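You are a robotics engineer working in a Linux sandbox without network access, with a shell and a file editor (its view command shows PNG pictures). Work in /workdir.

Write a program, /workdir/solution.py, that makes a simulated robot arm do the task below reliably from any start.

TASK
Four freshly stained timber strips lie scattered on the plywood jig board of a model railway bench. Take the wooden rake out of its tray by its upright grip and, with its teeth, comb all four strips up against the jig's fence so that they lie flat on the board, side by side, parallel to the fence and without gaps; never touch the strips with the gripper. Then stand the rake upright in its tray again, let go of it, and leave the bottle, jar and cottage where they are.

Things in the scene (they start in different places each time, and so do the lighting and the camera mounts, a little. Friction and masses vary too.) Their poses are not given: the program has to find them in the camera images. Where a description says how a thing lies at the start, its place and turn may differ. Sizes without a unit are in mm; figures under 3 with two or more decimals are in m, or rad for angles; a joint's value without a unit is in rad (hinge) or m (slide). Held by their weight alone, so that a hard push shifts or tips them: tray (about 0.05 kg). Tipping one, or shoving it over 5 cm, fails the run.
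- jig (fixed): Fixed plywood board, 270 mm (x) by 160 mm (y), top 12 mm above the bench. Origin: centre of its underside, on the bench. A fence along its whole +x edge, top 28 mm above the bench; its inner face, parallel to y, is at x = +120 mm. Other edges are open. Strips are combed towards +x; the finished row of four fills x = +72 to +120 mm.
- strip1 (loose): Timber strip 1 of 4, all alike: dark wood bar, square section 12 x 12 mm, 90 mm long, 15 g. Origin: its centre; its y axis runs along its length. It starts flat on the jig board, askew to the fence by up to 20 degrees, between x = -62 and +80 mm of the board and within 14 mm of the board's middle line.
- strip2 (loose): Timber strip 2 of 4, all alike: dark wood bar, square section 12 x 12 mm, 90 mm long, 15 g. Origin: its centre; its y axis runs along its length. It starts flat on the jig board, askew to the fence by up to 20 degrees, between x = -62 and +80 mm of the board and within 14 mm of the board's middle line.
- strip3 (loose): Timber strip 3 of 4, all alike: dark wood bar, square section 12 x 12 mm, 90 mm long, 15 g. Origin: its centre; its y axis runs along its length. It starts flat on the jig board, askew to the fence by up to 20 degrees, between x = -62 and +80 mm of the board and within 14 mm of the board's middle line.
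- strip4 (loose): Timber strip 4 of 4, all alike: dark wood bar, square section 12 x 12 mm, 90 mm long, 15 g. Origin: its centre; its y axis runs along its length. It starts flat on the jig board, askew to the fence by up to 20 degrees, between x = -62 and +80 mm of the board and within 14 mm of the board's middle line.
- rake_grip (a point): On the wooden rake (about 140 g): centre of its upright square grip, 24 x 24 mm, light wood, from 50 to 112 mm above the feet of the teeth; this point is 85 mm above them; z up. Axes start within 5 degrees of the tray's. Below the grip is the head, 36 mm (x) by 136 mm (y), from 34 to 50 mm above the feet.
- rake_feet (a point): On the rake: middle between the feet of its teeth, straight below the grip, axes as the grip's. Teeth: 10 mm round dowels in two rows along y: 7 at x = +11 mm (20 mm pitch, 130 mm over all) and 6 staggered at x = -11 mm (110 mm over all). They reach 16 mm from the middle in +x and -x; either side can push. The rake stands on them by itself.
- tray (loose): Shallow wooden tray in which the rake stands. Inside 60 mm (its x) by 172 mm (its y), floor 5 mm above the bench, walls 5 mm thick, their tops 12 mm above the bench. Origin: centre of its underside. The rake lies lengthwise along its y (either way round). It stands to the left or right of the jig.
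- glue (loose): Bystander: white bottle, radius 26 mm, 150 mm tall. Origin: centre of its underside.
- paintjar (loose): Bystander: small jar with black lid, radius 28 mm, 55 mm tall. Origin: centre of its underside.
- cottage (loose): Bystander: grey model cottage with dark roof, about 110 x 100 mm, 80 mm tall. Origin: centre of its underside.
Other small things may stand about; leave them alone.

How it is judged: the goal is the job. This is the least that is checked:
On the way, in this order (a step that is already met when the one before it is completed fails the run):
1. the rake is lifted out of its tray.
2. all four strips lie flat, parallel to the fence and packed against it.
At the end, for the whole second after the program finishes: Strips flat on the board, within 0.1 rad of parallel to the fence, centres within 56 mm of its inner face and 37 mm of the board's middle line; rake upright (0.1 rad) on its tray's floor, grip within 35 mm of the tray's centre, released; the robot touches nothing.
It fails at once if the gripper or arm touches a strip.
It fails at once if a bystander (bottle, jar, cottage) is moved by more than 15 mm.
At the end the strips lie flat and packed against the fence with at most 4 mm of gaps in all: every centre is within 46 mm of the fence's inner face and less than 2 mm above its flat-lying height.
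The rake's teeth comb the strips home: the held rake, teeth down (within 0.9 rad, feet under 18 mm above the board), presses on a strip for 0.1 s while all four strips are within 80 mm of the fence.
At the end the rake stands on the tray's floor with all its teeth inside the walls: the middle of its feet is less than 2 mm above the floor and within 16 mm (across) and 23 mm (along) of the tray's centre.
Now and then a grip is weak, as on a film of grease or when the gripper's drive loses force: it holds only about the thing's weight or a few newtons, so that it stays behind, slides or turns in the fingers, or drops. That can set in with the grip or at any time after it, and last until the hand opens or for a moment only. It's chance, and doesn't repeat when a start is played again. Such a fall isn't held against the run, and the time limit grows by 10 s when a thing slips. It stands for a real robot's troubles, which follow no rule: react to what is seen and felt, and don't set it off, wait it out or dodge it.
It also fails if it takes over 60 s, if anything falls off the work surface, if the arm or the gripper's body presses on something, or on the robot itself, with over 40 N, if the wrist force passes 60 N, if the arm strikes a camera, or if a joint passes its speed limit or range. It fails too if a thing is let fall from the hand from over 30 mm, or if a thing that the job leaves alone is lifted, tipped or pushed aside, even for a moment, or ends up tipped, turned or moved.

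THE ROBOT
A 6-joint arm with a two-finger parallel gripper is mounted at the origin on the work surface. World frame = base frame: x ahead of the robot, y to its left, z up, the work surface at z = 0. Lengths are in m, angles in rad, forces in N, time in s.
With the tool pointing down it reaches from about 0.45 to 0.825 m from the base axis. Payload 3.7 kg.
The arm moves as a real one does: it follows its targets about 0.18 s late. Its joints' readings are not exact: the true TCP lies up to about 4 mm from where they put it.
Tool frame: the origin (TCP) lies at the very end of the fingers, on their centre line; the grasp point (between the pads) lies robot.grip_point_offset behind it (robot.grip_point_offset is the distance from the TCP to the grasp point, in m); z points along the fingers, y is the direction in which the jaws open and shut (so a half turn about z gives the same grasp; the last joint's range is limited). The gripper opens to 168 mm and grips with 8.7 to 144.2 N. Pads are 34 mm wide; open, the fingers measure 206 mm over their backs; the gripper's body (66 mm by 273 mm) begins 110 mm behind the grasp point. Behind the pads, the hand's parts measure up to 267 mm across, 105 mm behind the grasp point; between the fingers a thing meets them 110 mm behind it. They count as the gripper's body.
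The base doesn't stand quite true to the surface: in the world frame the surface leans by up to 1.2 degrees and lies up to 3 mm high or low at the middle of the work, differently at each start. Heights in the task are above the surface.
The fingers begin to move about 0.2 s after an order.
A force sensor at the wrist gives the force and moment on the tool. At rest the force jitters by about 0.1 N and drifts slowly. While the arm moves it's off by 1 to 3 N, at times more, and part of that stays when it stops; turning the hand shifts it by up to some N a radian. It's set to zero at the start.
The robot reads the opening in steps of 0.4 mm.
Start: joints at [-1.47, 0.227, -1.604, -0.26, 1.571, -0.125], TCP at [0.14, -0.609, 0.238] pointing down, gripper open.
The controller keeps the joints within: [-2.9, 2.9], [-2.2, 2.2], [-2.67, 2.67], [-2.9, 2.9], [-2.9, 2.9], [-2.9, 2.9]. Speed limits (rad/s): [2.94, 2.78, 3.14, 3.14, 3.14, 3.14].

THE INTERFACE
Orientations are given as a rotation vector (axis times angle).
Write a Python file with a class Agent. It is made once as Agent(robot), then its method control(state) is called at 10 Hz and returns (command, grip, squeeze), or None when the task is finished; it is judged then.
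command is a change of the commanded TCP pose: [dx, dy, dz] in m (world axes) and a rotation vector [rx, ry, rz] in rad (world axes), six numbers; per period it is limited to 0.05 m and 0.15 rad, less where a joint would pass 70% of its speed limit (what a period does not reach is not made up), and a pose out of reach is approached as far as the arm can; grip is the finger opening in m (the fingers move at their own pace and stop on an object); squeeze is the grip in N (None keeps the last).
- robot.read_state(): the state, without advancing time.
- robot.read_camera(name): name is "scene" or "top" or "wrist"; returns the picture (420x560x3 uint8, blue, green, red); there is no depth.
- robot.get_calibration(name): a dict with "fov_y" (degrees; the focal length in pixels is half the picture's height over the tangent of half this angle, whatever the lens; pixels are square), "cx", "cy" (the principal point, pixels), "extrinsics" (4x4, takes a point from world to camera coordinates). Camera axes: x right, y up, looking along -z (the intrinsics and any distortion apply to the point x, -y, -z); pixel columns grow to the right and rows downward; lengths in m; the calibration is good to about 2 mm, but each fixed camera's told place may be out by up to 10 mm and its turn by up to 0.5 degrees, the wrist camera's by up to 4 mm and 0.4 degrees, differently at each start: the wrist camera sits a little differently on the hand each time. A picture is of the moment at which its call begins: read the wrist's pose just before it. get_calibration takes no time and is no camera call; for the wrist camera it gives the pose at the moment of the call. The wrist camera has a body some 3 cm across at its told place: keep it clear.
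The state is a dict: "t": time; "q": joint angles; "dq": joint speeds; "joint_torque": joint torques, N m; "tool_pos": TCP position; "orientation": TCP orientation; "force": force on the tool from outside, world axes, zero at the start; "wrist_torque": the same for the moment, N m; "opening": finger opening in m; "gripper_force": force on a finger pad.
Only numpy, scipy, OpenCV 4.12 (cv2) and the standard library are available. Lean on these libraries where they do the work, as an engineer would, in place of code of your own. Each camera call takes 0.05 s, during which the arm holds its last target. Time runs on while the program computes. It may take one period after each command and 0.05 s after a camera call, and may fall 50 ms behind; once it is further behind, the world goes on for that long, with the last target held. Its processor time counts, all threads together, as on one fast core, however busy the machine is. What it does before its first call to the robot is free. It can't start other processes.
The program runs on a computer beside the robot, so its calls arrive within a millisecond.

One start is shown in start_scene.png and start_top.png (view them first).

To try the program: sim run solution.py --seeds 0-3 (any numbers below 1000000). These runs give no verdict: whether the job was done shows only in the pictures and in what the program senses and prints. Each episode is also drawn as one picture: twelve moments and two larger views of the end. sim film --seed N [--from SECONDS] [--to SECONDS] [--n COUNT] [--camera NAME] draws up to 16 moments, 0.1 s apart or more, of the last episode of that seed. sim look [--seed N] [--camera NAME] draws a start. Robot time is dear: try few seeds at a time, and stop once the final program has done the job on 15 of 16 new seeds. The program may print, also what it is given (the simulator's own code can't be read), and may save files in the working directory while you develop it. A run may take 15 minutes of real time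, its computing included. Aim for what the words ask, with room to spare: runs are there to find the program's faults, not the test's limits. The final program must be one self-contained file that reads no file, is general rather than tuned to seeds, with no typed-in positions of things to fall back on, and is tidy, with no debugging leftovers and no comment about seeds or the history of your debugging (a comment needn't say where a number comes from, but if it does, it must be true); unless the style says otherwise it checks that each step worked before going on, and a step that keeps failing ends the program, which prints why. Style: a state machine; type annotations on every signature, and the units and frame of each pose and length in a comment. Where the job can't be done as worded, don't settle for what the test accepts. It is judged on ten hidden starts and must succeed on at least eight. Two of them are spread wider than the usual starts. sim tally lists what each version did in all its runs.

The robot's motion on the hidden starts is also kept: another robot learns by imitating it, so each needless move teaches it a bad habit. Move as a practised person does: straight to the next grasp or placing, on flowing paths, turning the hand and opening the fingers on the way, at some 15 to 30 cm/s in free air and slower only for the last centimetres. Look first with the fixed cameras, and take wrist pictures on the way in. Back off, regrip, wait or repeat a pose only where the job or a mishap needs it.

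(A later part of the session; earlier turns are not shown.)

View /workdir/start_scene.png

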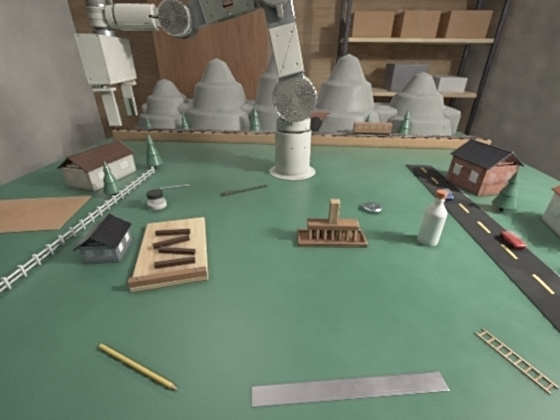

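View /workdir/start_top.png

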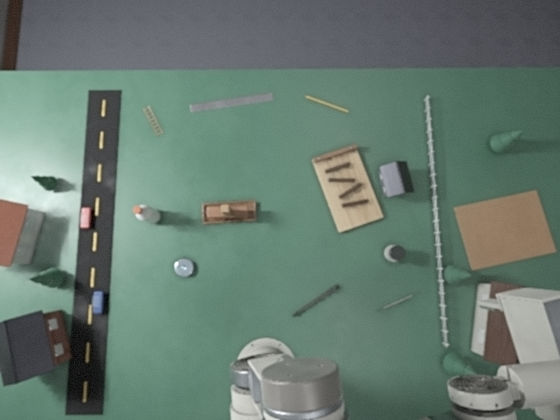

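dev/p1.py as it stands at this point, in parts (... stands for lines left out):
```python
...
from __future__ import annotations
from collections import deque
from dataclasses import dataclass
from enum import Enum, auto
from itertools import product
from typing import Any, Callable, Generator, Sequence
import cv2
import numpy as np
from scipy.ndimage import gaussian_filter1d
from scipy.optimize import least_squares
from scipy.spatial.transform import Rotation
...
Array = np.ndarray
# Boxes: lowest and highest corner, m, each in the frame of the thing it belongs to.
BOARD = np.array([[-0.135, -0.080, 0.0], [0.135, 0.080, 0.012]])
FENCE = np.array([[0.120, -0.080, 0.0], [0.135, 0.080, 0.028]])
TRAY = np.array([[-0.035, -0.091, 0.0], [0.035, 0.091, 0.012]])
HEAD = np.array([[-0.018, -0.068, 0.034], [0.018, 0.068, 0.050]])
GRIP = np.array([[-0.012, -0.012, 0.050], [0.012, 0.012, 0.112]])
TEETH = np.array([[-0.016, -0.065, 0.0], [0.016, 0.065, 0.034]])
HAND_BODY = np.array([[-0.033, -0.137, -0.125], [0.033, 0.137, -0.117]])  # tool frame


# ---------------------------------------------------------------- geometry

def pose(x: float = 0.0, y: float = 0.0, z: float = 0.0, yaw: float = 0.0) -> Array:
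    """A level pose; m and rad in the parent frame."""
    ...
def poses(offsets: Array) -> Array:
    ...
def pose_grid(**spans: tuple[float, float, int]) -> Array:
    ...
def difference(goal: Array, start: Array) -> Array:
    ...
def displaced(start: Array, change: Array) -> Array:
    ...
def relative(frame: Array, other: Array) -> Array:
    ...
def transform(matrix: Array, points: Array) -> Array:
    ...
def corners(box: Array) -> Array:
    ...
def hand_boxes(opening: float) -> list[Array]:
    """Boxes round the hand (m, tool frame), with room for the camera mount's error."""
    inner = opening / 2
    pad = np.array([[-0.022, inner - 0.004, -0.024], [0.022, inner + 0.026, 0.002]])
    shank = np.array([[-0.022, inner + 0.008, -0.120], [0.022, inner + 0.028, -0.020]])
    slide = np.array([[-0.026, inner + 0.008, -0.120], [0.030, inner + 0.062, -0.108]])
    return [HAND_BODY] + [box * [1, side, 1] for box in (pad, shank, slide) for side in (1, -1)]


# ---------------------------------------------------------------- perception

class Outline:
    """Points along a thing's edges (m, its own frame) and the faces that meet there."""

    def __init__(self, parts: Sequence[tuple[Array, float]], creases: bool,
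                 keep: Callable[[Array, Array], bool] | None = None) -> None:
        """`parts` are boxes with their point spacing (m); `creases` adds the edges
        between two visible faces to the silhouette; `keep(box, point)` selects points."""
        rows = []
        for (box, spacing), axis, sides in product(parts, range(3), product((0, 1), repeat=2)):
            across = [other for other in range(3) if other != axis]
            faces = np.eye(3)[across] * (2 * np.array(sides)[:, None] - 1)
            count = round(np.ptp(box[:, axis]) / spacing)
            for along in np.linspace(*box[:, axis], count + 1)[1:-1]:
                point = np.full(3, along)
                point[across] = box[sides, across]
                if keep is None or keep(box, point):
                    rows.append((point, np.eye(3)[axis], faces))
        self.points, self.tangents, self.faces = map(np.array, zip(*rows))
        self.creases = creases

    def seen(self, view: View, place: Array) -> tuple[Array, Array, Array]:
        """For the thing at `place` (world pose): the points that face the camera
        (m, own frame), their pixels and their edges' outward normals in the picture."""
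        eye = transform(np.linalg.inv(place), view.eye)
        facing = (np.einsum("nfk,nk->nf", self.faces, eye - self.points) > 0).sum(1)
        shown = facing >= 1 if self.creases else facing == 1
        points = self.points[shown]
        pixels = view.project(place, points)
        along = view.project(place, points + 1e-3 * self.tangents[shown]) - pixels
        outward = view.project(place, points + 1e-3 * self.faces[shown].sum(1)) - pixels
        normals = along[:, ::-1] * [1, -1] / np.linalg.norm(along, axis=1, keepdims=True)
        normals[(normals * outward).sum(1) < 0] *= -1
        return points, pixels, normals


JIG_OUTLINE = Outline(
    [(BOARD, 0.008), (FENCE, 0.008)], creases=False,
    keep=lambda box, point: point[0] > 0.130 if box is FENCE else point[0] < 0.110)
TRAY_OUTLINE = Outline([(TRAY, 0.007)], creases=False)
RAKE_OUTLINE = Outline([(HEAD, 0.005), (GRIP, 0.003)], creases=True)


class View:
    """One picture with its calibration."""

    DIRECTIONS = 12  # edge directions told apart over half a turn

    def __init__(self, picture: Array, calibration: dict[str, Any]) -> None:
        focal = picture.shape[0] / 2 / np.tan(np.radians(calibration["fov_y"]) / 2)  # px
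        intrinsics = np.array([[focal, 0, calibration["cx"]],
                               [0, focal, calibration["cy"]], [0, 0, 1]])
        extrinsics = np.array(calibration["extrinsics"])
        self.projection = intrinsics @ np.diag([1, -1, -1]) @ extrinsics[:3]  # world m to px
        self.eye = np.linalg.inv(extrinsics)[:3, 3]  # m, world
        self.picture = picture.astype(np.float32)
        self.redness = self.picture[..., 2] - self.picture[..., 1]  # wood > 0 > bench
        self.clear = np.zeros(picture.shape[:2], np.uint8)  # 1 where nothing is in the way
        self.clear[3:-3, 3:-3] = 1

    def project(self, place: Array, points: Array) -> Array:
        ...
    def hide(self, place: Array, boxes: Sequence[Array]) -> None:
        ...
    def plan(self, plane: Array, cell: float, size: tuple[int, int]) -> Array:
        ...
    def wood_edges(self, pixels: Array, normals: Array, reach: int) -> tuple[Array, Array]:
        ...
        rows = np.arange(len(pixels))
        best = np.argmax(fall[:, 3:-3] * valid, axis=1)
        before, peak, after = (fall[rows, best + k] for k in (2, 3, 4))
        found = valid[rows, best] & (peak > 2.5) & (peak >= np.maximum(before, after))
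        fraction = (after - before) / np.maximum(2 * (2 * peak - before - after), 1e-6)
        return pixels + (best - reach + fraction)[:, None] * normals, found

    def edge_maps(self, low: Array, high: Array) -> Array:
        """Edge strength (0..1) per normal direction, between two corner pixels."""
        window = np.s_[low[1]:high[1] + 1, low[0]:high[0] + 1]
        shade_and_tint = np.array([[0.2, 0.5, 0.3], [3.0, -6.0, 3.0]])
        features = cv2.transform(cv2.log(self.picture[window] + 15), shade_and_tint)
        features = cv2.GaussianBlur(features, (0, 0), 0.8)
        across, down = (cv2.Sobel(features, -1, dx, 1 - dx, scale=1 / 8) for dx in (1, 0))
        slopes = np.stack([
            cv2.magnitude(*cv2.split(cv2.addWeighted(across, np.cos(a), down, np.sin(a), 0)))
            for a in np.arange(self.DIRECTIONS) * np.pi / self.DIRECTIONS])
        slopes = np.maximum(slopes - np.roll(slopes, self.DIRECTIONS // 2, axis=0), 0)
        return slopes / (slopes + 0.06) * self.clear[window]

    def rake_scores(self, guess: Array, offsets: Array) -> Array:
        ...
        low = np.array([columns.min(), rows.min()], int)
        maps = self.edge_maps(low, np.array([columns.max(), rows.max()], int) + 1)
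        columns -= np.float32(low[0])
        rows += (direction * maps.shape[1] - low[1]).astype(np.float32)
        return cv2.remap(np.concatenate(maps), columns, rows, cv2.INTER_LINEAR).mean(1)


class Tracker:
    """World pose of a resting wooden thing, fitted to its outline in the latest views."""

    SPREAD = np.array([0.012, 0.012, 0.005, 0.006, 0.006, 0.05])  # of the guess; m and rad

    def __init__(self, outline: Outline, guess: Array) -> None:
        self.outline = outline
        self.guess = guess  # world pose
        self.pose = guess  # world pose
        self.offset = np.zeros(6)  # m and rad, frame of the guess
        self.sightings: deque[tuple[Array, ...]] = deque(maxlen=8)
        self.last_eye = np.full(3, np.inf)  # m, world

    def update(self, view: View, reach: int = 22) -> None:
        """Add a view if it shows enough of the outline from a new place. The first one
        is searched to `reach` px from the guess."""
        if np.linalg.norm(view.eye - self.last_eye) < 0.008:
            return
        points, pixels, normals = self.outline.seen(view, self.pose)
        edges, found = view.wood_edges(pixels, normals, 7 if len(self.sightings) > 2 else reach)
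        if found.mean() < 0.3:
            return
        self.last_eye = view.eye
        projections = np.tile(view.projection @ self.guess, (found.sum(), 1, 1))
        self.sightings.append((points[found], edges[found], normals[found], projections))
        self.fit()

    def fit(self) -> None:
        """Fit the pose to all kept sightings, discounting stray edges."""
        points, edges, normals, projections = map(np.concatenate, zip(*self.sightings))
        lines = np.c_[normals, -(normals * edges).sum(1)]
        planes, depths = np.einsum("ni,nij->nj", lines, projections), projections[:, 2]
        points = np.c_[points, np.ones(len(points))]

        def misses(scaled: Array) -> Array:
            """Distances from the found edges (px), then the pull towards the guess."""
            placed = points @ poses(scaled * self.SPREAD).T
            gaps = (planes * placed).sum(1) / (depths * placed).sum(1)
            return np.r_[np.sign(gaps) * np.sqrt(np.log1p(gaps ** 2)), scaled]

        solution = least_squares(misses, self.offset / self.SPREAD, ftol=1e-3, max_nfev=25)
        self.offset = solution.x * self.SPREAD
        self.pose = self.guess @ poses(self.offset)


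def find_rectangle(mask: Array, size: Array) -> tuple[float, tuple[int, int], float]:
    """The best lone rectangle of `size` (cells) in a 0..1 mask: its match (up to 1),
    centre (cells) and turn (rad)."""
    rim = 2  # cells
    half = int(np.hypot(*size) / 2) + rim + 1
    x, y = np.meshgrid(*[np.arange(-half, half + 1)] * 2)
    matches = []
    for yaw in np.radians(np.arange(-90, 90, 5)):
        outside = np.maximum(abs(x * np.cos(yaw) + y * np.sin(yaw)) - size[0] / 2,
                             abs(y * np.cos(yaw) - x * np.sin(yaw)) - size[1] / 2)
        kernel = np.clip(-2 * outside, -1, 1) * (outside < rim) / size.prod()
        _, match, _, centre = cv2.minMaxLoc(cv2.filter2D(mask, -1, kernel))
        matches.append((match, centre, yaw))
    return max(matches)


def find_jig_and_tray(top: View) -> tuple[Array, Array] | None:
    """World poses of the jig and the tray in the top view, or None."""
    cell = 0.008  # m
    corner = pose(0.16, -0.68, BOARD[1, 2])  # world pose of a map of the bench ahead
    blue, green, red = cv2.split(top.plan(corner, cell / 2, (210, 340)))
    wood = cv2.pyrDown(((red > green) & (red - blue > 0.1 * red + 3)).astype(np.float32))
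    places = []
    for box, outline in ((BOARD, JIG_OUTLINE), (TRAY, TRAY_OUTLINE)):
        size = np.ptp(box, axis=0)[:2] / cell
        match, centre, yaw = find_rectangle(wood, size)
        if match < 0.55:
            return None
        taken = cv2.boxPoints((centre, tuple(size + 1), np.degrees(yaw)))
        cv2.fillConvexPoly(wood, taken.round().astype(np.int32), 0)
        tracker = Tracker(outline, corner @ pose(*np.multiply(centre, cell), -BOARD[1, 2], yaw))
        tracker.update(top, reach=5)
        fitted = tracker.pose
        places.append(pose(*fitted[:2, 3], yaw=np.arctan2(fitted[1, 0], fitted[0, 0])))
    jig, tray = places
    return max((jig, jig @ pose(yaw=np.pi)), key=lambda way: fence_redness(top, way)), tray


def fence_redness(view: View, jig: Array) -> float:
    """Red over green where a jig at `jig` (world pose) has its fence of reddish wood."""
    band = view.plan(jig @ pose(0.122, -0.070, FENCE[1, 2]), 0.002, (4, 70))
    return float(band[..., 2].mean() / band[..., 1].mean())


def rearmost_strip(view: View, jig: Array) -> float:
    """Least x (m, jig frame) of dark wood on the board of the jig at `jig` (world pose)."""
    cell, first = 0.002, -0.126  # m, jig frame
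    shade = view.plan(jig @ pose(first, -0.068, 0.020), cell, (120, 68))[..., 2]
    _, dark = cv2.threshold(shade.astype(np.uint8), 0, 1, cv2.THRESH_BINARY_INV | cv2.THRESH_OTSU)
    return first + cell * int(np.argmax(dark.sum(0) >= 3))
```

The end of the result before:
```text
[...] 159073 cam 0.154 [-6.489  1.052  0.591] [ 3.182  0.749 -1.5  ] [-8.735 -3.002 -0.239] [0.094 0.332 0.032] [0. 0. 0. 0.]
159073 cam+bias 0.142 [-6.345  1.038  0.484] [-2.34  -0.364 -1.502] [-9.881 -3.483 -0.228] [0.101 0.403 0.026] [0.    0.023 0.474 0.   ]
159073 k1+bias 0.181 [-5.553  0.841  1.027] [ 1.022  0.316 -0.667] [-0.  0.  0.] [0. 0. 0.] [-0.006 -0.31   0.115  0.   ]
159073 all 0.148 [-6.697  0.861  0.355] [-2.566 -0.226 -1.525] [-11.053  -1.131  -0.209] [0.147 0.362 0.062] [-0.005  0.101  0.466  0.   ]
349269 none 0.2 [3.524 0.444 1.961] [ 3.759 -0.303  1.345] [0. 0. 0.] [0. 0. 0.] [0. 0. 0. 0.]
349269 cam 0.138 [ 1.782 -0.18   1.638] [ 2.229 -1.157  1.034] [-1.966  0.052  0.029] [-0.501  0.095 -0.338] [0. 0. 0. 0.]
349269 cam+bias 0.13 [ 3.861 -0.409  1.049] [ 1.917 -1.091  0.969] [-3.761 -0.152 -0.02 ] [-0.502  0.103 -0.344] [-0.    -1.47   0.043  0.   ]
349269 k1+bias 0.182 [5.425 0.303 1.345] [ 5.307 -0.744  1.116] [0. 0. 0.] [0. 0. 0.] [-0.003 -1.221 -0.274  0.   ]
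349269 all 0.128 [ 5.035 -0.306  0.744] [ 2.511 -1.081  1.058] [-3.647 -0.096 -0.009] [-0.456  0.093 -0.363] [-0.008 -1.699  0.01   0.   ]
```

```bash
cd /workdir; python3 - <<'E'
s=open('dev/p1.py').read()
a=s.index('    def edge_maps('); b=s.index('def find_rectangle')
s=s[:a].rstrip()+'''


class Tracker:
    """World pose of a resting wooden thing, fitted to its outline in the latest views."""

    # Expected size of the unknowns: the thing's shift (m) and turn (rad) from the guess,
    # the turn of the camera in its mount (rad), and the outward bias of edges (px).
    SPREAD = np.array([0.012, 0.012, 0.005, 0.01, 0.01, 0.05, 0.005, 0.005, 0.005, 0.2])
    BLEED = 0.3  # px by which wood's colour spreads over the bench
    PIVOT = pose(z=-0.27)  # camera frame: near the held rake's feet, which the mount's turn spares

    def __init__(self, outline: Outline, guess: Array) -> None:
        self.outline = outline
        self.guess = guess  # world pose
        self.pose = guess  # world pose
        self.unknowns = np.zeros(len(self.SPREAD))  # in units of SPREAD
        self.sightings: deque[tuple[Array, ...]] = deque(maxlen=14)
        self.last_eye = np.full(3, np.inf)  # m, world

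    def update(self, view: View, reach: int = 22) -> None:
        """Add a view if it shows enough of the outline from a new place. The first ones
        are searched to `reach` px from where the outline is expected."""
        if np.linalg.norm(view.eye - self.last_eye) < 0.012:
            return
        points, pixels, normals = self.outline.seen(view, self.pose)
        edges, found = view.wood_edges(pixels, normals, 7 if len(self.sightings) > 3 else reach)
        if found.mean() < 0.3:
            return
        self.last_eye = view.eye
        lines = np.c_[normals, -(normals * edges).sum(1)] @ view.intrinsics
        self.sightings.append((points[found], lines[found],
                               np.tile(view.extrinsics @ self.guess, (found.sum(), 1, 1))))
        self.fit()

    def fit(self) -> None:
        """Fit the pose to all kept sightings, discounting stray edges."""
        points, lines, cameras = map(np.concatenate, zip(*self.sightings))
        points = np.c_[points, np.ones(len(points))]

        def misses(unknowns: Array) -> Array:
            """Distances from the found edges (px), then the pull towards the guess."""
            values = unknowns * self.SPREAD
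            mount = self.PIVOT @ poses(np.r_[0, 0, 0, values[6:9]]) @ np.linalg.inv(self.PIVOT)
            rays = np.einsum("nij,nj->ni", cameras, points @ poses(values[:6]).T) @ mount[:3].T
            gaps = np.einsum("ni,ni->n", lines, rays) / -rays[:, 2] + self.BLEED + values[9]
            return np.r_[np.sign(gaps) * np.sqrt(np.log1p(2 * gaps ** 2)), unknowns]

        self.unknowns = least_squares(misses, self.unknowns, ftol=1e-3, max_nfev=20).x
        self.pose = self.guess @ poses((self.unknowns * self.SPREAD)[:6])


class RakeMatcher:
    """Scores poses of the rake near a guess against the edges in one view."""

    DIRECTIONS = 12  # edge directions told apart over half a turn

    def __init__(self, view: View, guess: Array, margin: int) -> None:
        """`guess` is a world pose; edges up to `margin` px around it are considered."""
        points, pixels, normals = RAKE_OUTLINE.seen(view, guess)
        angles = np.arctan2(normals[:, 1], normals[:, 0])
        self.direction = np.rint(angles / np.pi * self.DIRECTIONS) % self.DIRECTIONS
        self.points = np.c_[points, np.ones(len(points))].astype(np.float32).T
        size = np.array(view.clear.shape[::-1])
        low = np.clip(pixels.min(0) - margin, 0, size - 8).astype(int)
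        high = np.clip(pixels.max(0) + margin, low + 8, size).astype(int)
        self.maps = self.edge_maps(view, np.s_[low[1]:high[1], low[0]:high[0]])
        crop = np.array([[1, 0, -low[0]], [0, 1, -low[1]], [0, 0, 1]])
        self.projection = crop @ view.projection @ guess

    def edge_maps(self, view: View, window: tuple[slice, slice]) -> Array:
        """Strength (0..1) of the edges on wood in a window, per normal direction."""
        shade_and_tint = np.array([[0.2, 0.5, 0.3], [3.0, -6.0, 3.0]])
        features = cv2.transform(cv2.log(view.picture[window] + 15), shade_and_tint)
        features = cv2.GaussianBlur(features, (0, 0), 0.8)
        across, down = (cv2.Sobel(features, -1, dx, 1 - dx, scale=1 / 8) for dx in (1, 0))
        slopes = np.stack([
            cv2.magnitude(*cv2.split(cv2.addWeighted(across, np.cos(a), down, np.sin(a), 0)))
            for a in np.arange(self.DIRECTIONS) * np.pi / self.DIRECTIONS])
        slopes = np.maximum(slopes - np.roll(slopes, self.DIRECTIONS // 2, axis=0), 0)
        wood = view.redness[window] > 0.06 * view.picture[window][..., 2] + 1
        wood = cv2.dilate(cv2.medianBlur(wood.astype(np.uint8), 3), np.ones((7, 7)))
        wood[[0, -1]] = 0
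        return slopes / (slopes + 0.06) * wood

    def scores(self, offsets: Array) -> Array:
        """The match (0..1) for each of the poses `offsets`, given in the guess's frame."""
        cameras = (self.projection @ offsets).astype(np.float32)
        columns, rows, depth = (cameras[:, k] @ self.points for k in range(3))
        height = self.maps.shape[1]
        rows = np.clip(rows / depth, 0, height - 1) + (self.direction * height).astype(np.float32)
        sheet = self.maps.reshape(-1, self.maps.shape[2])
        return cv2.remap(sheet, columns / depth, rows, cv2.INTER_LINEAR).mean(1)


'''+s[b:]
s=s.replace('''    DIRECTIONS = 12  # edge directions told apart over half a turn

    def __init__(self, picture''','''    def __init__(self, picture''')
a=s.index('        intrinsics = np.array([[focal'); b=s.index('        self.picture = ')
s=s[:a]+'''        self.intrinsics = np.array([[focal, 0, -calibration["cx"]],
                                    [0, -focal, -calibration["cy"]], [0, 0, -1]])
        self.extrinsics = np.array(calibration["extrinsics"])  # world's pose, camera frame
        self.projection = self.intrinsics @ self.extrinsics[:3]  # world m to px
        self.eye = np.linalg.inv(self.extrinsics)[:3, 3]  # m, world
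'''+s[b:]
s=s.replace("HAND_BODY = np.array([[-0.033, -0.137, -0.125], [0.033, 0.137, -0.117]])","HAND_BODY = np.array([[-0.033, -0.137, -0.150], [0.033, 0.137, -0.121]])")
open('dev/p1.py','w').write(s)
E
cat > dev/p2.py <<'E'


# ---------------------------------------------------------------- motion

PERIOD = 0.1  # s per command
PICTURE_TIME = 0.05  # s per picture
INNER_REACH = 0.45  # m from the base axis; long moves bow outwards to respect it


@dataclass
class Leg:
    """One move of a path. Legs overlap in time, which rounds the corners between them."""

    goal: Callable[[], Array]  # latest estimate of the TCP's world pose at its end
    speed: float  # m/s
    ramp: float = 0.35  # s to speed up, and to slow down
    overlap: float = 0.0  # s by which it starts before the leg before it ends


class Path:
    """The TCP's world pose over time along a list of legs."""

    TURN_SPEED = 0.8  # rad/s

    def __init__(self, start: Array, legs: Sequence[Leg]) -> None:
        self.start = start  # world pose
        self.legs = legs
        self.spans: list[tuple[float, float]] = []  # s: each leg's start and length
        self.duration = 0.0  # s
        for leg in legs:
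            shift, turn = np.linalg.norm(difference(leg.goal(), start).reshape(2, 3), axis=1)
            length = max(shift / leg.speed, turn / self.TURN_SPEED, leg.ramp) + leg.ramp
            self.spans.append((max(self.duration - leg.overlap, 0.0), length))
            self.duration = sum(self.spans[-1])
            start = leg.goal()

    @staticmethod
    def progress(time: float, length: float, ramp: float) -> float:
        """Share (0..1) of a leg covered after `time` s, with smooth ramps."""
        def covered(since: float) -> float:
            ramping = np.clip(since, 0, ramp)
            return (ramping - ramp / np.pi * np.sin(np.pi * ramping / ramp)) / 2 + max(since - ramp, 0)

        return (covered(time) - covered(time - length + ramp)) / (length - ramp)

    def at(self, time: float) -> Array:
        """World pose `time` s after the start."""
        total, previous = np.zeros(6), self.start
        for leg, (begin, length) in zip(self.legs, self.spans):
            goal, share = leg.goal(), self.progress(time - begin, length, leg.ramp)
            total += share * (difference(goal, self.start) - difference(previous, self.start))
            ends = np.array([previous[:2, 3], goal[:2, 3]])  # m, world
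            middle = ends.mean(0)
            bow = min(INNER_REACH, *np.linalg.norm(ends, axis=1)) / np.linalg.norm(middle) - 1
            total[:2] += 4 * share * (1 - share) * max(bow, 0) * middle
            previous = goal
        return displaced(self.start, total)


# ---------------------------------------------------------------- the job

TRAY_FLOOR = 0.005  # m above the bench
BOARD_TOP = BOARD[1, 2]  # m above the bench
CARRY_HEIGHT = 0.037  # m, feet above the bench: clear of strips, fence and tray walls
GRASP_HEIGHT = 0.064  # m, TCP above the rake's feet
HOVER_HEIGHT = 0.180  # m, TCP above the rake's feet: clear of the bottle
COMB_GAP = 0.002  # m, feet above the board while combing
PACKED_X = 0.056  # m, jig frame: the feet when the teeth touch the finished row
OPEN = 0.064  # m between the fingers
SQUEEZE = 45.0  # N
MAX_ENTRIES = 5  # times a phase may be entered

# Poses of the rake: in the tray's frame, and in its own frame as the fingers hold it.
IN_TRAY = pose_grid(x=(-0.014, 0.014, 21), y=(-0.021, 0.021, 29),
                    z=(TRAY_FLOOR, TRAY_FLOOR, 1), yaw=(-0.1, 0.1, 9))
SEATED = pose_grid(x=(-0.007, 0.007, 29), y=(-0.003, 0.003, 7), z=(-0.003, 0.003, 5))
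SLIPPED = (pose(z=GRASP_HEIGHT)
           @ pose_grid(y=(-0.015, 0.015, 21), z=(-0.039, 0.009, 17), roll=(-0.24, 0.24, 13))
           @ pose(z=-GRASP_HEIGHT))


class Phase(Enum):
    LOCATE = auto()
    APPROACH = auto()
    GRASP = auto()
    TO_JIG = auto()
    COMB = auto()
    TO_TRAY = auto()
    RELEASE = auto()
    REGRIP = auto()
    DONE = auto()


class Slip(Exception):
    """The rake has moved in the fingers."""


class Failure(Exception):
    """The job cannot be finished."""


Steps = Generator[None, None, None]  # yields once per command
PhaseSteps = Generator[None, None, Phase]  # the same, and returns the next phase


class Agent:
    """State machine: each phase is a generator that returns the phase to follow it."""

    def __init__(self, robot: Any) -> None:
        self.robot = robot
        self.sense(robot.read_state())
        self.commanded = self.tool  # world pose of the TCP that the arm was last given
        self.wanted = self.tool  # world pose of the TCP that it is to be given next
        self.opening = OPEN  # m
        self.jig: Tracker
        self.tray: Tracker
        self.rake = np.eye(4)  # world pose of the rake while it stands free
        self.grasp = np.eye(4)  # pose of the TCP at the grasp, rake frame
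        self.hold = np.eye(4)  # pose of the held rake, tool frame
        self.first_hold = np.eye(4)  # the same as expected when the fingers closed
        self.seat_votes = np.zeros(len(SEATED))
        self.tray_votes = np.zeros(len(IN_TRAY))
        self.start_x = 0.0  # m, jig frame: the feet at the start of the stroke
        self.touch = np.eye(4)  # world pose of the TCP when the feet met the board
        self.doubts = 0  # pictures in a row in which the rake seemed to have slipped
        self.packed = False
        self.entries = dict.fromkeys(Phase, 0)
        self.phase = Phase.LOCATE
        self.steps = self.run()

    def control(self, state: dict[str, Any]) -> tuple[Array, float, float] | None:
        """One command: TCP change (m and rad, world), opening (m) and squeeze (N)."""
        self.sense(state)
        try:
            next(self.steps)
        except StopIteration:
            return None
        change = difference(self.wanted, self.commanded).reshape(2, 3)
        limits = np.array([[0.048], [0.14]])  # m and rad per command
        change *= limits / np.maximum(np.linalg.norm(change, axis=1, keepdims=True), limits)
        self.commanded = displaced(self.commanded, change.ravel())
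        return change.ravel(), self.opening, SQUEEZE

    def run(self) -> Steps:
        handlers: dict[Phase, Callable[[], PhaseSteps]] = {
            Phase.LOCATE: self.locate, Phase.APPROACH: self.approach, Phase.GRASP: self.close_hand,
            Phase.TO_JIG: self.to_jig, Phase.COMB: self.comb, Phase.TO_TRAY: self.to_tray,
            Phase.RELEASE: self.release, Phase.REGRIP: self.regrip}
        try:
            while self.phase is not Phase.DONE:
                self.entries[self.phase] += 1
                if self.entries[self.phase] > MAX_ENTRIES:
                    raise Failure(f"tried {MAX_ENTRIES} times without success")
                try:
                    self.phase = yield from handlers[self.phase]()
                except Slip as slip:
                    self.report(str(slip))
                    self.phase = Phase.REGRIP
            self.report("the strips are packed and the rake stands in its tray")
        except Failure as failure:
            self.report(f"giving up: {failure}")

    def report(self, message: str) -> None:
        print(f"{self.state['t']:.1f} s, {self.phase.name}: {message}")

    # ---- phases

    def locate(self) -> PhaseSteps:
        """Find the jig, the strips and the tray with the top camera."""
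        top = self.take_view("top")
        found = find_jig_and_tray(top)
        if found is None:
            self.report("the jig and the tray are not both in sight")
            yield
            return Phase.LOCATE
        jig, tray = found
        self.jig, self.tray = Tracker(JIG_OUTLINE, jig), Tracker(TRAY_OUTLINE, tray)
        self.rake = tray @ pose(z=TRAY_FLOOR)
        self.start_x = max(rearmost_strip(top, jig) - 0.032, -0.125)
        # The pads take the grip's front and back, so the push doesn't rely on friction.
        self.grasp = pose(z=GRASP_HEIGHT, yaw=-np.pi / 2) @ np.diag([1.0, -1.0, -1.0, 1.0])
        return Phase.APPROACH

    def approach(self) -> PhaseSteps:
        """Swing over the rake and down round its grip, measuring it on the way."""
        yield from self.follow([
            Leg(lambda: self.rake @ pose(z=HOVER_HEIGHT - GRASP_HEIGHT) @ self.grasp, 0.29, 0.6),
            Leg(lambda: self.rake @ self.grasp, 0.16, 0.5, overlap=0.5)], self.watch_tray)
        return Phase.GRASP

    def close_hand(self) -> PhaseSteps:
        """Close on the grip and check that it is between the fingers."""
        self.opening = 0.0
        for _ in range(12):
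            before = self.state["opening"]
            yield
            if before < 0.036 and self.grip_width_fits():
                break
        else:
            raise Slip("the fingers did not close on the grip")
        # The pads centre the grip and square it, which leaves its y, z and roll as they were.
        seat = difference(relative(self.tool @ np.linalg.inv(self.grasp), self.rake), np.eye(4))
        self.hold = self.first_hold = relative(self.grasp, poses(seat * [0, 1, 1, 1, 0, 0]))
        self.seat_votes[:] = 0
        self.doubts = 0
        view = self.take_view("wrist")
        self.refine_hold(RakeMatcher(view, self.tool @ self.first_hold, 20))
        return Phase.TO_TRAY if self.packed else Phase.TO_JIG

    def to_jig(self) -> PhaseSteps:
        """Carry the rake behind the strips and feel for the board with its feet."""
        yield from self.follow(
            self.hop(lambda z: self.feet_at(self.jig.pose, self.start_x, z), BOARD_TOP + 0.003),
            self.watch_held)
        touch = yield from self.feel(-self.jig.pose[:3, 2], 0.010)
        if touch is None:
            raise Slip("the rake's feet did not meet the board")
        self.touch = touch
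        return Phase.COMB

    def comb(self) -> PhaseSteps:
        """Push the strips to the fence and check by feel that the row has no gaps."""
        def stroke(x: float) -> Array:
            """World pose of the TCP with the feet just over the board at x (m, jig frame)."""
            board = relative(self.jig.pose, self.touch @ self.hold)[2, 3]
            return self.feet_at(self.jig.pose, x, board + COMB_GAP)

        self.wanted = stroke(self.start_x)
        yield from self.follow([Leg(lambda: stroke(PACKED_X - 0.012), 0.12),
                                Leg(lambda: stroke(PACKED_X - 0.001), 0.025, 0.2, overlap=0.3)],
                               self.watch_held)
        touch = yield from self.feel(self.jig.pose[:3, 0], 0.008)
        if touch is None:
            raise Slip("the rake met no resistance at the fence")
        excess = PACKED_X - relative(self.jig.pose, touch @ self.hold)[0, 3]  # m along the jig's x
        self.report(f"the row measures {48 + excess * 1000:.1f} mm")
        self.packed = True
        return Phase.TO_TRAY

    def to_tray(self) -> PhaseSteps:
        """Carry the rake back and stand it on the tray's floor."""
        legs = self.hop(lambda z: self.feet_at(self.tray.pose, 0.0, z), TRAY_FLOOR + 0.003,
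                        back_off=0.010)
        yield from self.follow(legs, self.watch_held)
        touch = yield from self.feel(-self.tray.pose[:3, 2], 0.010)
        if touch is not None:
            self.wanted = touch
        return Phase.RELEASE

    def release(self) -> PhaseSteps:
        """Let go, rise clear of the grip, and see that the rake stands in the tray."""
        yield from self.open_hand()
        above = pose(z=0.08) @ self.wanted
        self.tray_votes[:] = 0
        yield from self.follow([Leg(lambda: above, 0.2)], self.watch_tray)
        return Phase.DONE

    def regrip(self) -> PhaseSteps:
        yield
        raise Failure("todo")

    # ---- moves

    def feet_at(self, frame: Array, x: float, z: float) -> Array:
        """World pose of the TCP that puts the held rake's feet at x and z (m) in `frame`
        (world pose), whichever way round is nearer to how the rake stood in the tray."""
        turned = frame[:3, 0] @ self.tray.guess[:3, 0] < 0
        return frame @ pose(x, 0.0, z, np.pi * turned) @ np.linalg.inv(self.hold)

    def hop(self, goal: Callable[[float], Array], height: float, back_off: float = 0.0) -> list[Leg]:
        """Legs that lift the rake, carry it and lower its feet to `height` (m above the
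        bench); `goal` gives the TCP's world pose at the far end for a height of the feet.
        While rising the rake draws `back_off` m away from the fence."""
        rise = CARRY_HEIGHT - self.height_of(self.wanted @ self.hold)
        lifted = pose(*(-back_off * self.jig.pose[:2, 0]), rise) @ self.wanted
        return [Leg(lambda: lifted, 0.15, 0.28),
                Leg(lambda: goal(CARRY_HEIGHT), 0.25, 0.5, overlap=0.3),
                Leg(lambda: goal(height), 0.10, 0.3, overlap=0.3)]

    def follow(self, legs: Sequence[Leg], watch: Callable[[], None]) -> Steps:
        """Move along the legs, calling `watch` before each command."""
        path, clock = Path(self.wanted, legs), 0.0
        while clock < path.duration:
            watch()
            clock += PERIOD + PICTURE_TIME
            self.wanted = path.at(clock)
            yield

    def feel(self, direction: Array, travel: float) -> Generator[None, None, Array | None]:
        """Creep up to `travel` m along `direction` (world) until the rake meets something.
        Returns the TCP's world pose at the touch, or None."""
        step = 0.0007  # m per command
        free = self.state["force"] @ direction
        for _ in range(round(travel / step)):
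            self.wanted = pose(*(step * direction)) @ self.wanted
            yield
            if free - self.state["force"] @ direction > 4.0:
                return self.tool
        return None

    def open_hand(self) -> Steps:
        self.opening = OPEN
        for _ in range(15):
            yield
            if self.state["opening"] > 0.034:
                return
        raise Failure("the hand does not open")

    # ---- senses

    def sense(self, state: dict[str, Any]) -> None:
        self.state = state
        self.tool = poses(np.r_[state["tool_pos"], state["orientation"]])  # world pose of the TCP

    def take_view(self, name: str) -> View:
        self.sense(self.robot.read_state())
        calibration = self.robot.get_calibration(name)
        view = View(self.robot.read_camera(name), calibration)
        view.hide(self.tool, hand_boxes(self.state["opening"]))
        return view

    def height_of(self, place: Array) -> float:
        """Height (m) of a world pose above the bench, as known under the jig or the tray."""
        offsets = [relative(thing.pose, place)[:3, 3] for thing in (self.jig, self.tray)]
        return float(min(offsets, key=np.linalg.norm)[2])

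    def grip_width_fits(self) -> bool:
        return abs(self.state["opening"] - np.ptp(GRIP[:, 0])) < 0.0025

    def watch_tray(self) -> None:
        """Take a wrist picture with the hand empty; update the jig, the tray and the rake."""
        view = self.take_view("wrist")
        self.jig.update(view)
        self.tray.update(view)
        column, row = view.project(self.rake, np.array([0.0, 0.0, GRIP[1, 2]])).astype(int)
        in_sight = 0 <= row < 420 and 0 <= column < 560 and view.clear[row, column]
        if in_sight and len(self.tray.sightings) > 1:
            matcher = RakeMatcher(view, self.tray.pose, 35)
            self.tray_votes = 0.8 * self.tray_votes + matcher.scores(IN_TRAY)
        if self.tray_votes.any():
            self.rake = self.tray.pose @ IN_TRAY[self.tray_votes.argmax()]
        else:
            self.rake = self.tray.pose @ pose(z=TRAY_FLOOR)

    def watch_held(self) -> None:
        """Take a wrist picture with the rake in hand; update all, and raise on a slip."""
        view = self.take_view("wrist")
        matcher = RakeMatcher(view, self.tool @ self.first_hold, 30)
        self.refine_hold(matcher)
        view.hide(self.tool @ self.hold, [box * [1.2, 1.05, 1] for box in (HEAD, TEETH)])
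        self.jig.update(view)
        self.tray.update(view)

    def refine_hold(self, matcher: RakeMatcher) -> None:
        self.seat_votes += matcher.scores(SEATED)
        self.hold = self.first_hold @ SEATED[self.seat_votes.argmax()]
E
cat dev/p1.py dev/p2.py > solution.py
cat > dev/logger.py <<'E'

import pickle
_A=Agent
class _R:
    def __init__(s,r,a): s.r=r; s.a=a; s.pics=[]
    def read_state(s): return s.r.read_state()
    def get_calibration(s,n): s.cal=s.r.get_calibration(n); return s.cal
    def read_camera(s,n):
        im=s.r.read_camera(n); a=s.a
        s.pics.append(dict(n=n,im=im,cal=s.cal,**a.snap())); return im
class Agent(_A):
    def __init__(s,r):
        s.key=int(abs(r.get_calibration('top')['extrinsics'][0][3])*1e7); s.log=[]
        super().__init__(_R(r,s))
    def snap(s):
        return dict(st=s.state,ph=s.phase.name,tool=s.tool,cmd=s.commanded,hold=s.hold,first=s.first_hold,rake=s.rake,jig=s.jig.pose if hasattr(s,'jig') else None,tray=s.tray.pose if hasattr(s,'jig') else None,touch=s.touch)
    def inject(s,c): return c
    def control(s,st):
        c=super().control(st); s.log.append({**s.snap(),'st':st})
        if c is None:
            s.take_view('scene'); s.take_view('top')
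            pickle.dump((s.log,s.robot.pics),open(f'/workdir/dev/r_{s.key}.pkl','wb')); print('key',s.key); return None
        return s.inject(c)
E
cat > dev/run.sh <<'E'
cd /workdir; cat solution.py dev/logger.py $2 > dev/dbg.py; sim run dev/dbg.py --seeds $1
E
cat > dev/show.py <<'E'
import sys; sys.path.insert(0,'.')
from solution import *
import pickle
np.set_printoptions(precision=1,suppress=True,linewidth=220,floatmode='fixed')
def f(T): return np.r_[T[:3,3]*1e3,Rotation.from_matrix(T[:3,:3]).as_euler('zyx',degrees=True)[::-1]]
def load(k): return pickle.load(open(f'dev/r_{k}.pkl','rb'))
if __name__=='__main__':
  L,P=load(sys.argv[1]); a,b=map(float,sys.argv[2:4])
  for l in L:
    st=l['st']
    if a<=st['t']<=b:
        fr=l['jig'] if l['ph'] in('TO_JIG','COMB') else l['tray']
        r=l['rake'] if l['ph'] in('APPROACH','GRASP','RELEASE','DONE','REGRIP') else l['tool']@l['hold']
        print(f"{st['t']:.2f}",l['ph'][:6],f(relative(fr,r)),f(fr)[2:5],'F',st['force']@fr[:3,:3],'M',10*st['wrist_torque']@fr[:3,:2],round(st['opening']*1e3,1),round(st['gripper_force']))
E
sh dev/run.sh 3; python3 dev/show.py 151391 2.5 30
```

```text
seed 3: ran (16.6 s)
  peaks (forces smoothed over 0.04 s; joint_speed as a share of its limit): {'wrist_N': 13.13, 'joint_speed': 0.3}
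  printed:
    10.9 s, COMB: the row measures 48.3 mm
    15.2 s, DONE: the strips are packed and the rake stands in its tray
    key 151391
seed 3 drawn, picture: /workdir/pics/film_12_3.png
1 run
2.60 APPROA [ 0.0  0.0  5.0 -0.0  0.0 -0.0] [ 0.0 -0.0  0.0] F [-0.3 -0.7 -2.3] M [-0.7  0.9] 64.0 0
2.75 APPROA [ 0.0  0.0  5.0 -0.0  0.0 -0.0] [ 0.0 -0.0  0.0] F [ 0.4 -1.0 -0.8] M [-0.8  0.9] 64.0 0
2.90 APPROA [-0.0 -0.0  5.0 -0.0  0.0  0.0] [-2.4  0.0 -0.1] F [-1.6 -1.2 -2.8] M [-0.8  0.9] 64.0 0
3.05 APPROA [-0.0  0.0  5.0 -0.0  0.0  0.0] [ 1.2  0.1 -0.1] F [ 0.4 -2.5 -0.5] M [-1.0 -0.5] 64.0 0
3.20 APPROA [-0.0 -1.5  5.0 -0.0  0.0 -4.3] [ 2.7  0.1 -0.0] F [-0.3  1.0 -0.9] M [2.1 0.5] 64.0 0
3.35 APPROA [-0.0 -3.0  5.0 -0.0  0.0 -4.3] [ 1.6 -0.9  0.1] F [ 0.3  0.9 -0.0] M [2.4 0.1] 64.0 0
3.50 APPROA [-0.0 -3.0  5.0 -0.0  0.0 -4.3] [ 1.6 -1.1  0.0] F [-0.0 -0.6  0.6] M [0.6 0.3] 64.0 0
3.65 APPROA [-0.0 -3.0  5.0 -0.0  0.0 -4.3] [ 1.3 -1.1 -0.0] F [ 0.5 -0.6  0.1] M [0.3 1.0] 64.0 0
3.80 APPROA [ 0.0 -3.0  5.0 -0.0  0.0 -4.3] [ 1.2 -1.0 -0.1] F [-0.1  1.1 -1.2] M [0.6 1.1] 64.0 0
3.95 APPROA [ 0.0 -3.0  5.0 -0.0  0.0 -4.3] [ 0.9 -0.9 -0.0] F [-0.1  0.0 -1.2] M [0.3 0.9] 64.0 0
4.10 APPROA [-0.0 -1.5  5.0 -0.0  0.0 -4.3] [ 0.6 -0.7 -0.0] F [ 0.0 -0.4 -1.3] M [0.5 0.7] 64.0 0
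4.25 GRASP [-0.0 -1.5  5.0 -0.0  0.0 -4.3] [ 0.6 -0.7 -0.0] F [ 0.3 -0.6 -1.0] M [0.1 0.3] 64.0 0
4.35 GRASP [-0.0 -1.5  5.0 -0.0  0.0 -4.3] [ 0.6 -0.7 -0.0] F [-0.2 -0.9 -0.7] M [0.3 0.2] 64.0 0
4.45 GRASP [-0.0 -1.5  5.0 -0.0  0.0 -4.3] [ 0.6 -0.7 -0.0] F [-0.3 -0.7  0.0] M [0.2 0.3] 64.0 0
4.55 GRASP [-0.0 -1.5  5.0 -0.0  0.0 -4.3] [ 0.6 -0.7 -0.0] F [-0.2 -0.5 -0.1] M [0.3 0.3] 54.2 0
4.65 GRASP [-0.0 -1.5  5.0 -0.0  0.0 -4.3] [ 0.6 -0.7 -0.0] F [-0.2 -0.3 -0.1] M [0.2 0.3] 39.6 0
4.75 GRASP [-0.0 -1.5  5.0 -0.0  0.0 -4.3] [ 0.6 -0.7 -0.0] F [-0.5 -0.0 -0.5] M [ 0.0 -0.9] 23.9 16
4.85 TO_JIG [130.6 204.4   4.5  -1.1  -0.2 -23.8] [-2.6  0.3  0.3] F [-0.9  0.2 -0.2] M [0.8 2.0] 23.9 45
5.05 TO_JIG [130.7 204.3   4.6  -1.1  -0.2 -23.8] [-2.6  0.3  0.3] F [ 0.0 -0.2 -1.8] M [ 0.5 -0.2] 23.9 45
5.20 TO_JIG [129.6 204.4   6.6  -1.1  -0.0 -23.8] [-2.6  0.3  0.3] F [-0.0 -0.5 -3.8] M [ 0.4 -0.2] 23.9 45
5.35 TO_JIG [130.3 204.2  20.3  -1.1  -0.2 -23.7] [-2.6  0.3  0.3] F [ 1.8  0.0 -1.4] M [ 1.0 -1.2] 23.9 45
5.50 TO_JIG [129.0 201.4  36.4  -1.1  -0.5 -23.3] [-2.6  0.3  0.3] F [ 2.0  0.8 -0.3] M [ 2.3 -2.6] 23.9 45
5.65 TO_JIG [114.5 191.0  39.5  -0.8   0.0 -22.1] [-2.0  0.2 -0.1] F [ 2.5  1.6 -0.7] M [ 2.4 -2.0] 23.9 45
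5.80 TO_JIG [ 90.6 171.2  38.5  -0.8   0.4 -19.9] [-1.9  0.3 -0.3] F [ 0.9  0.4 -2.4] M [ 1.4 -1.4] 23.9 45
5.95 TO_JIG [ 64.1 147.2  39.1  -0.8   0.6 -17.2] [-2.2  0.4 -0.5] F [ 1.5  0.4 -1.5] M [ 0.9 -1.0] 23.9 45
6.10 TO_JIG [ 36.1 122.8  39.5  -0.8   0.5 -14.5] [-2.6  0.5 -0.6] F [ 1.3 -0.7 -1.5] M [ 0.8 -0.8] 23.9 45
6.25 TO_JIG [  7.5  98.6  39.7  -0.8   0.5 -11.7] [-3.2  0.5 -0.7] F [ 0.2  1.4 -1.3] M [ 1.0 -0.6] 23.9 45
6.40 TO_JIG [-20.8  74.2  40.0  -0.6   0.4  -8.9] [-3.6  0.5 -0.8] F [ 1.8  1.6 -3.2] M [ 0.7 -0.4] 23.9 45
6.55 TO_JIG [-49.6  49.8  39.6  -0.4   0.3  -6.1] [-3.7  0.5 -0.8] F [-0.2  0.6 -2.2] M [ 0.5 -0.1] 23.9 45
6.70 TO_JIG [-77.3  26.3  39.0  -0.3   0.1  -3.6] [-3.6  0.5 -0.7] F [-0.7  0.5 -2.4] M [-0.7  1.4] 23.9 45
6.85 TO_JIG [-97.5   8.4  38.6  -0.3  -0.2  -1.7] [-3.4  0.4 -0.7] F [-1.8 -1.3 -2.3] M [-1.5  2.7] 23.9 45
7.00 TO_JIG [-106.7   -0.1   34.7   -0.3   -0.3   -0.7] [-3.4  0.5 -0.6] F [-0.9 -1.2 -1.2] M [-0.9  2.6] 23.9 45
7.15 TO_JIG [-109.2   -0.4   24.9   -0.2   -0.1   -0.2] [-3.4  0.5 -0.6] F [ 0.9  0.2 -3.8] M [0.4 0.8] 23.9 45
7.30 TO_JIG [-110.8    0.8   16.6    0.1    0.2   -0.0] [-3.4  0.5 -0.6] F [-0.3 -0.3 -3.4] M [0.1 0.5] 23.9 45
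7.40 TO_JIG [-110.5    0.4   15.5    0.0    0.1    0.0] [-3.4  0.5 -0.6] F [-0.4 -0.2 -2.7] M [-0.0  0.5] 23.9 45
7.50 TO_JIG [-109.5   -0.3   16.0   -0.1   -0.0    0.0] [-3.4  0.5 -0.6] F [ 0.3 -0.5 -1.9] M [-0.1  0.4] 23.9 45
7.60 TO_JIG [-109.3   -0.5   15.7   -0.1   -0.1    0.0] [-3.4  0.5 -0.6] F [-0.0 -0.6 -1.7] M [-0.1  0.5] 23.9 45
7.70 TO_JIG [-109.5   -0.4   14.7   -0.1   -0.1    0.0] [-3.4  0.5 -0.6] F [ 0.1 -0.3 -1.8] M [0.1 0.3] 23.9 45
7.80 TO_JIG [-109.7   -0.4   13.7   -0.1   -0.0    0.0] [-3.4  0.5 -0.6] F [-0.3 -0.7 -2.0] M [-0.0  0.4] 23.9 45
7.90 TO_JIG [-109.8   -0.4   12.9   -0.1    0.0    0.0] [-3.4  0.5 -0.6] F [-0.3 -0.4 -1.7] M [-0.0  0.4] 23.9 45
8.00 TO_JIG [-109.8   -0.4   12.2   -0.1    0.0    0.0] [-3.4  0.5 -0.6] F [-0.2 -0.1 -1.9] M [-0.0  0.5] 23.9 45
8.10 TO_JIG [-109.9   -0.4   11.5   -0.1    0.0    0.0] [-3.4  0.5 -0.6] F [ 0.0 -0.3 -1.9] M [-0.1  0.5] 23.9 45
8.20 TO_JIG [-109.9   -0.5   10.8   -0.1    0.0    0.0] [-3.4  0.5 -0.6] F [-0.3 -0.6 -2.2] M [0.0 0.4] 23.9 45
8.30 TO_JIG [-109.9   -0.5   10.1   -0.1    0.0    0.0] [-3.4  0.5 -0.6] F [-0.2 -0.2 -1.6] M [-0.1  0.4] 23.9 45
8.40 COMB [-109.9   -0.7    9.5   -0.2   -0.1   -0.0] [-3.6  0.6 -0.5] F [-0.5  0.5  1.8] M [2.3 1.8] 23.9 45
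8.55 COMB [-109.4   -1.0    9.2   -0.3   -0.1   -0.0] [-3.6  0.6 -0.5] F [-0.7  3.9  9.3] M [7.7 2.2] 23.9 45
8.70 COMB [-108.8   -0.8   10.3   -0.2    0.1   -0.1] [-3.6  0.6 -0.5] F [-2.1  0.2 -3.1] M [0.5 3.1] 23.9 45
8.85 COMB [-97.2  -1.9  13.3  -0.4  -0.2  -0.1] [-3.8  0.6 -0.4] F [-1.5 -0.1 -1.9] M [-0.1  1.9] 23.9 45
9.00 COMB [-81.7  -0.9  12.2  -0.3  -0.2  -0.0] [-3.9  0.6 -0.3] F [ 0.0 -0.8 -2.6] M [0.3 1.2] 23.9 45
9.15 COMB [-64.6  -0.3  11.4  -0.1  -0.1   0.0] [-3.8  0.6 -0.3] F [-0.1 -0.5 -2.5] M [0.1 1.4] 23.9 45
9.30 COMB [-46.7  -0.2  11.4  -0.1   0.1  -0.0] [-3.7  0.6 -0.5] F [-1.1 -0.6 -1.3] M [0.1 1.4] 23.9 45
9.45 COMB [-28.7  -0.1  11.4   0.0   0.4  -0.0] [-3.7  0.5 -0.7] F [-1.6 -0.7 -1.6] M [0.1 1.3] 23.9 45
9.60 COMB [-10.8  -0.1  11.4  -0.0   0.5   0.0] [-3.8  0.5 -0.9] F [-0.9 -0.5 -1.4] M [-0.1  1.5] 23.9 45
9.75 COMB [ 6.9 -0.3 11.8 -0.3  0.5  0.2] [-4.0  0.7 -1.0] F [-0.1 -0.0 -1.7] M [0.0 1.6] 23.9 45
9.90 COMB [24.6 -0.1 12.3 -0.3  0.3  0.2] [-4.2  0.8 -0.9] F [-0.2 -0.7 -1.4] M [0.0 1.0] 23.9 45
10.05 COMB [38.7  0.1 12.6 -0.1 -0.0  0.2] [-4.5  0.7 -0.7] F [ 0.6  0.3 -2.7] M [-0.1  0.3] 23.9 45
10.20 COMB [46.7 -0.3 13.3 -0.1 -0.1  0.1] [-4.5  0.7 -0.7] F [-0.5 -0.4 -2.0] M [-0.3  1.0] 23.9 45
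10.35 COMB [52.0 -0.3 14.1  0.0 -0.2  0.0] [-4.5  0.6 -0.6] F [-0.4 -0.4 -2.1] M [-0.4  0.7] 23.9 45
10.50 COMB [54.3 -0.3 13.9 -0.0 -0.1  0.0] [-4.5  0.6 -0.6] F [-0.8 -0.1 -1.4] M [-0.1  1.1] 23.9 45
10.60 COMB [54.7 -0.5 13.7 -0.1 -0.1 -0.0] [-4.5  0.6 -0.6] F [-0.6 -0.0 -2.1] M [-0.0  1.4] 23.9 45
10.70 COMB [55.3 -0.6 13.7 -0.1 -0.0 -0.0] [-4.5  0.6 -0.6] F [-0.6 -0.3 -2.0] M [-0.2  2.5] 23.9 45
10.80 COMB [55.5 -0.7 13.4 -0.1  0.1 -0.0] [-4.5  0.6 -0.6] F [-3.5  0.2 -1.3] M [ 1.1 11.8] 23.9 45
10.90 TO_TRA [  -0.3 -218.1    6.6    1.2   -0.1   19.4] [ 0.4 -0.6 -0.1] F [-6.5 -1.8 -0.6] M [-5.1 22.0] 23.9 45
11.05 TO_TRA [  -0.2 -218.1    6.1    1.1    0.0   19.4] [ 0.4 -0.6 -0.1] F [-6.6 -2.2 -1.3] M [-7.3 23.0] 23.9 45
11.20 TO_TRA [  -0.8 -217.8    7.7    1.2    0.1   19.4] [ 0.4 -0.6 -0.1] F [-0.1 -0.1 -3.5] M [-1.8  1.9] 23.9 45
11.35 TO_TRA [  -1.5 -218.0   18.7    1.2   -0.3   19.4] [ 0.4 -0.6 -0.1] F [ 0.2 -0.3 -1.4] M [-1.0 -0.2] 23.9 45
11.50 TO_TRA [  -3.9 -216.1   29.7    1.2   -0.5   18.9] [ 0.4 -0.6 -0.1] F [-0.5 -2.5 -1.1] M [-3.2  1.0] 23.9 45
11.65 TO_TRA [  -5.4 -200.3   32.9    1.1   -0.4   17.3] [ 0.4 -0.6 -0.1] F [ 1.0 -3.3 -2.4] M [-3.3  0.9] 23.9 45
11.80 TO_TRA [  -5.3 -170.5   33.9    1.0   -0.3   14.8] [ 0.4 -0.6 -0.1] F [-1.3 -1.3 -3.1] M [-1.6  0.8] 23.9 45
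11.95 TO_TRA [  -3.9 -134.5   35.3    0.8   -0.3   11.8] [ 0.4 -0.6 -0.1] F [ 0.8  0.7 -2.9] M [-0.7  0.7] 23.9 45
12.10 TO_TRA [ -2.7 -97.3  36.2   0.6  -0.2   8.6] [ 0.4 -0.6 -0.1] F [-0.4 -1.4 -1.5] M [-0.4  0.8] 23.9 45
12.25 TO_TRA [ -1.6 -60.4  37.3   0.4  -0.1   5.4] [ 0.4 -0.6 -0.1] F [-0.6 -0.0 -0.1] M [0.5 0.6] 23.9 45
12.40 TO_TRA [ -0.7 -27.9  38.0   0.2  -0.1   2.7] [ 0.4 -0.6 -0.1] F [ 0.3  1.6 -0.8] M [2.4 0.3] 23.9 45
12.55 TO_TRA [-0.6 -7.8 36.2  0.0 -0.1  1.0] [ 0.3 -0.6 -0.1] F [-0.1  1.3 -1.1] M [2.8 0.8] 23.9 45
12.70 TO_TRA [ 0.3 -1.9 27.2 -0.1 -0.1  0.3] [ 0.3 -0.6 -0.1] F [-0.3  0.9 -2.0] M [1.0 0.7] 23.9 45
12.85 TO_TRA [ 0.0 -1.8 14.8 -0.1  0.1 -0.0] [ 0.3 -0.6 -0.1] F [ 0.0 -0.6 -3.8] M [0.3 0.4] 23.9 45
12.95 TO_TRA [-0.6 -1.8 10.1 -0.1  0.2 -0.1] [ 0.3 -0.6 -0.1] F [ 0.8 -0.0 -3.2] M [0.3 0.4] 23.9 45
13.05 TO_TRA [ 0.2 -1.4  9.0 -0.1  0.1 -0.1] [ 0.3 -0.6 -0.1] F [ 0.2 -0.2 -2.3] M [0.5 0.3] 23.9 45
13.15 TO_TRA [ 0.7 -1.0  8.9 -0.1 -0.0 -0.0] [ 0.3 -0.6 -0.1] F [ 0.3 -0.3 -2.0] M [0.4 0.3] 23.9 45
13.25 TO_TRA [ 0.7 -0.7  8.2 -0.1 -0.1 -0.0] [ 0.3 -0.6 -0.1] F [ 0.1 -0.6 -2.0] M [0.4 0.3] 23.9 45
13.35 TO_TRA [ 0.5 -0.7  7.1 -0.1 -0.0 -0.0] [ 0.3 -0.6 -0.1] F [ 0.1 -0.5 -1.8] M [0.4 0.3] 23.9 45
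13.45 TO_TRA [ 0.3 -0.6  6.1 -0.1 -0.0 -0.0] [ 0.3 -0.6 -0.1] F [ 0.1 -0.3 -2.0] M [0.3 0.4] 23.9 45
13.55 TO_TRA [ 0.2 -0.6  5.3 -0.1  0.0 -0.0] [ 0.3 -0.6 -0.1] F [-0.0 -0.2 -2.2] M [0.4 0.4] 23.9 45
13.65 TO_TRA [ 0.2 -0.6  4.5 -0.1  0.0 -0.0] [ 0.3 -0.6 -0.1] F [ 0.6  0.1 -2.2] M [0.4 0.2] 23.9 45
13.75 TO_TRA [ 0.2 -0.6  3.8 -0.1  0.0 -0.0] [ 0.3 -0.6 -0.1] F [-0.1 -0.7 -1.5] M [0.2 0.3] 23.9 45
13.85 TO_TRA [ 0.2 -0.6  3.1 -0.1  0.0 -0.0] [ 0.3 -0.6 -0.1] F [ 0.2 -0.7 -1.9] M [0.2 0.3] 23.9 45
13.95 TO_TRA [ 0.2 -0.6  2.4 -0.1  0.0 -0.0] [ 0.3 -0.6 -0.1] F [-0.2  0.1 -0.9] M [0.7 0.7] 23.9 45
14.05 RELEAS [-0.1 -1.6  5.4 -0.2  0.0 -4.3] [ 0.3 -0.6 -0.1] F [-3.2 -1.0  8.1] M [-2.9 11.2] 23.9 45
14.15 RELEAS [-0.1 -1.6  5.4 -0.2  0.0 -4.3] [ 0.3 -0.6 -0.1] F [-4.2 -1.4 12.6] M [-3.9 16.3] 23.9 45
14.25 RELEAS [-0.1 -1.6  5.4 -0.2  0.0 -4.3] [ 0.3 -0.6 -0.1] F [-2.5  0.2  9.6] M [0.1 9.7] 23.9 45
14.35 RELEAS [-0.1 -1.6  5.4 -0.2  0.0 -4.3] [ 0.3 -0.6 -0.1] F [ 0.4 -0.4 -0.5] M [0.2 0.2] 33.7 0
14.45 RELEAS [ 0.0 -1.5  5.0 -0.0  0.0  1.4] [-0.0 -0.5 -0.1] F [-0.0 -0.4 -0.8] M [0.3 0.4] 48.2 0
14.60 RELEAS [ 0.0 -1.5  5.0 -0.0  0.0  1.4] [-0.0 -0.5 -0.1] F [-0.3 -0.5 -0.9] M [0.3 0.2] 63.2 0
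14.75 RELEAS [-14.0 -21.0   5.0  -0.0   0.0  -1.4] [-0.0 -0.5 -0.1] F [-0.1  0.5 -2.1] M [ 0.4 -0.1] 64.0 0
14.90 RELEAS [-14.0 -21.0   5.0  -0.0   0.0  -1.4] [-0.2 -0.4 -0.1] F [-0.1 -1.2 -1.8] M [ 0.4 -0.4] 64.0 0
15.05 RELEAS [-14.0 -21.0   5.0  -0.0   0.0  -1.4] [-1.1 -0.1 -0.3] F [-0.3 -1.7  0.4] M [ 0.3 -0.2] 64.0 0
15.20 DONE [-14.0 -21.0   5.0  -0.0   0.0  -1.4] [-1.1 -0.1 -0.3] F [ 0.1 -0.4  2.5] M [0.2 0.2] 64.0 0
```

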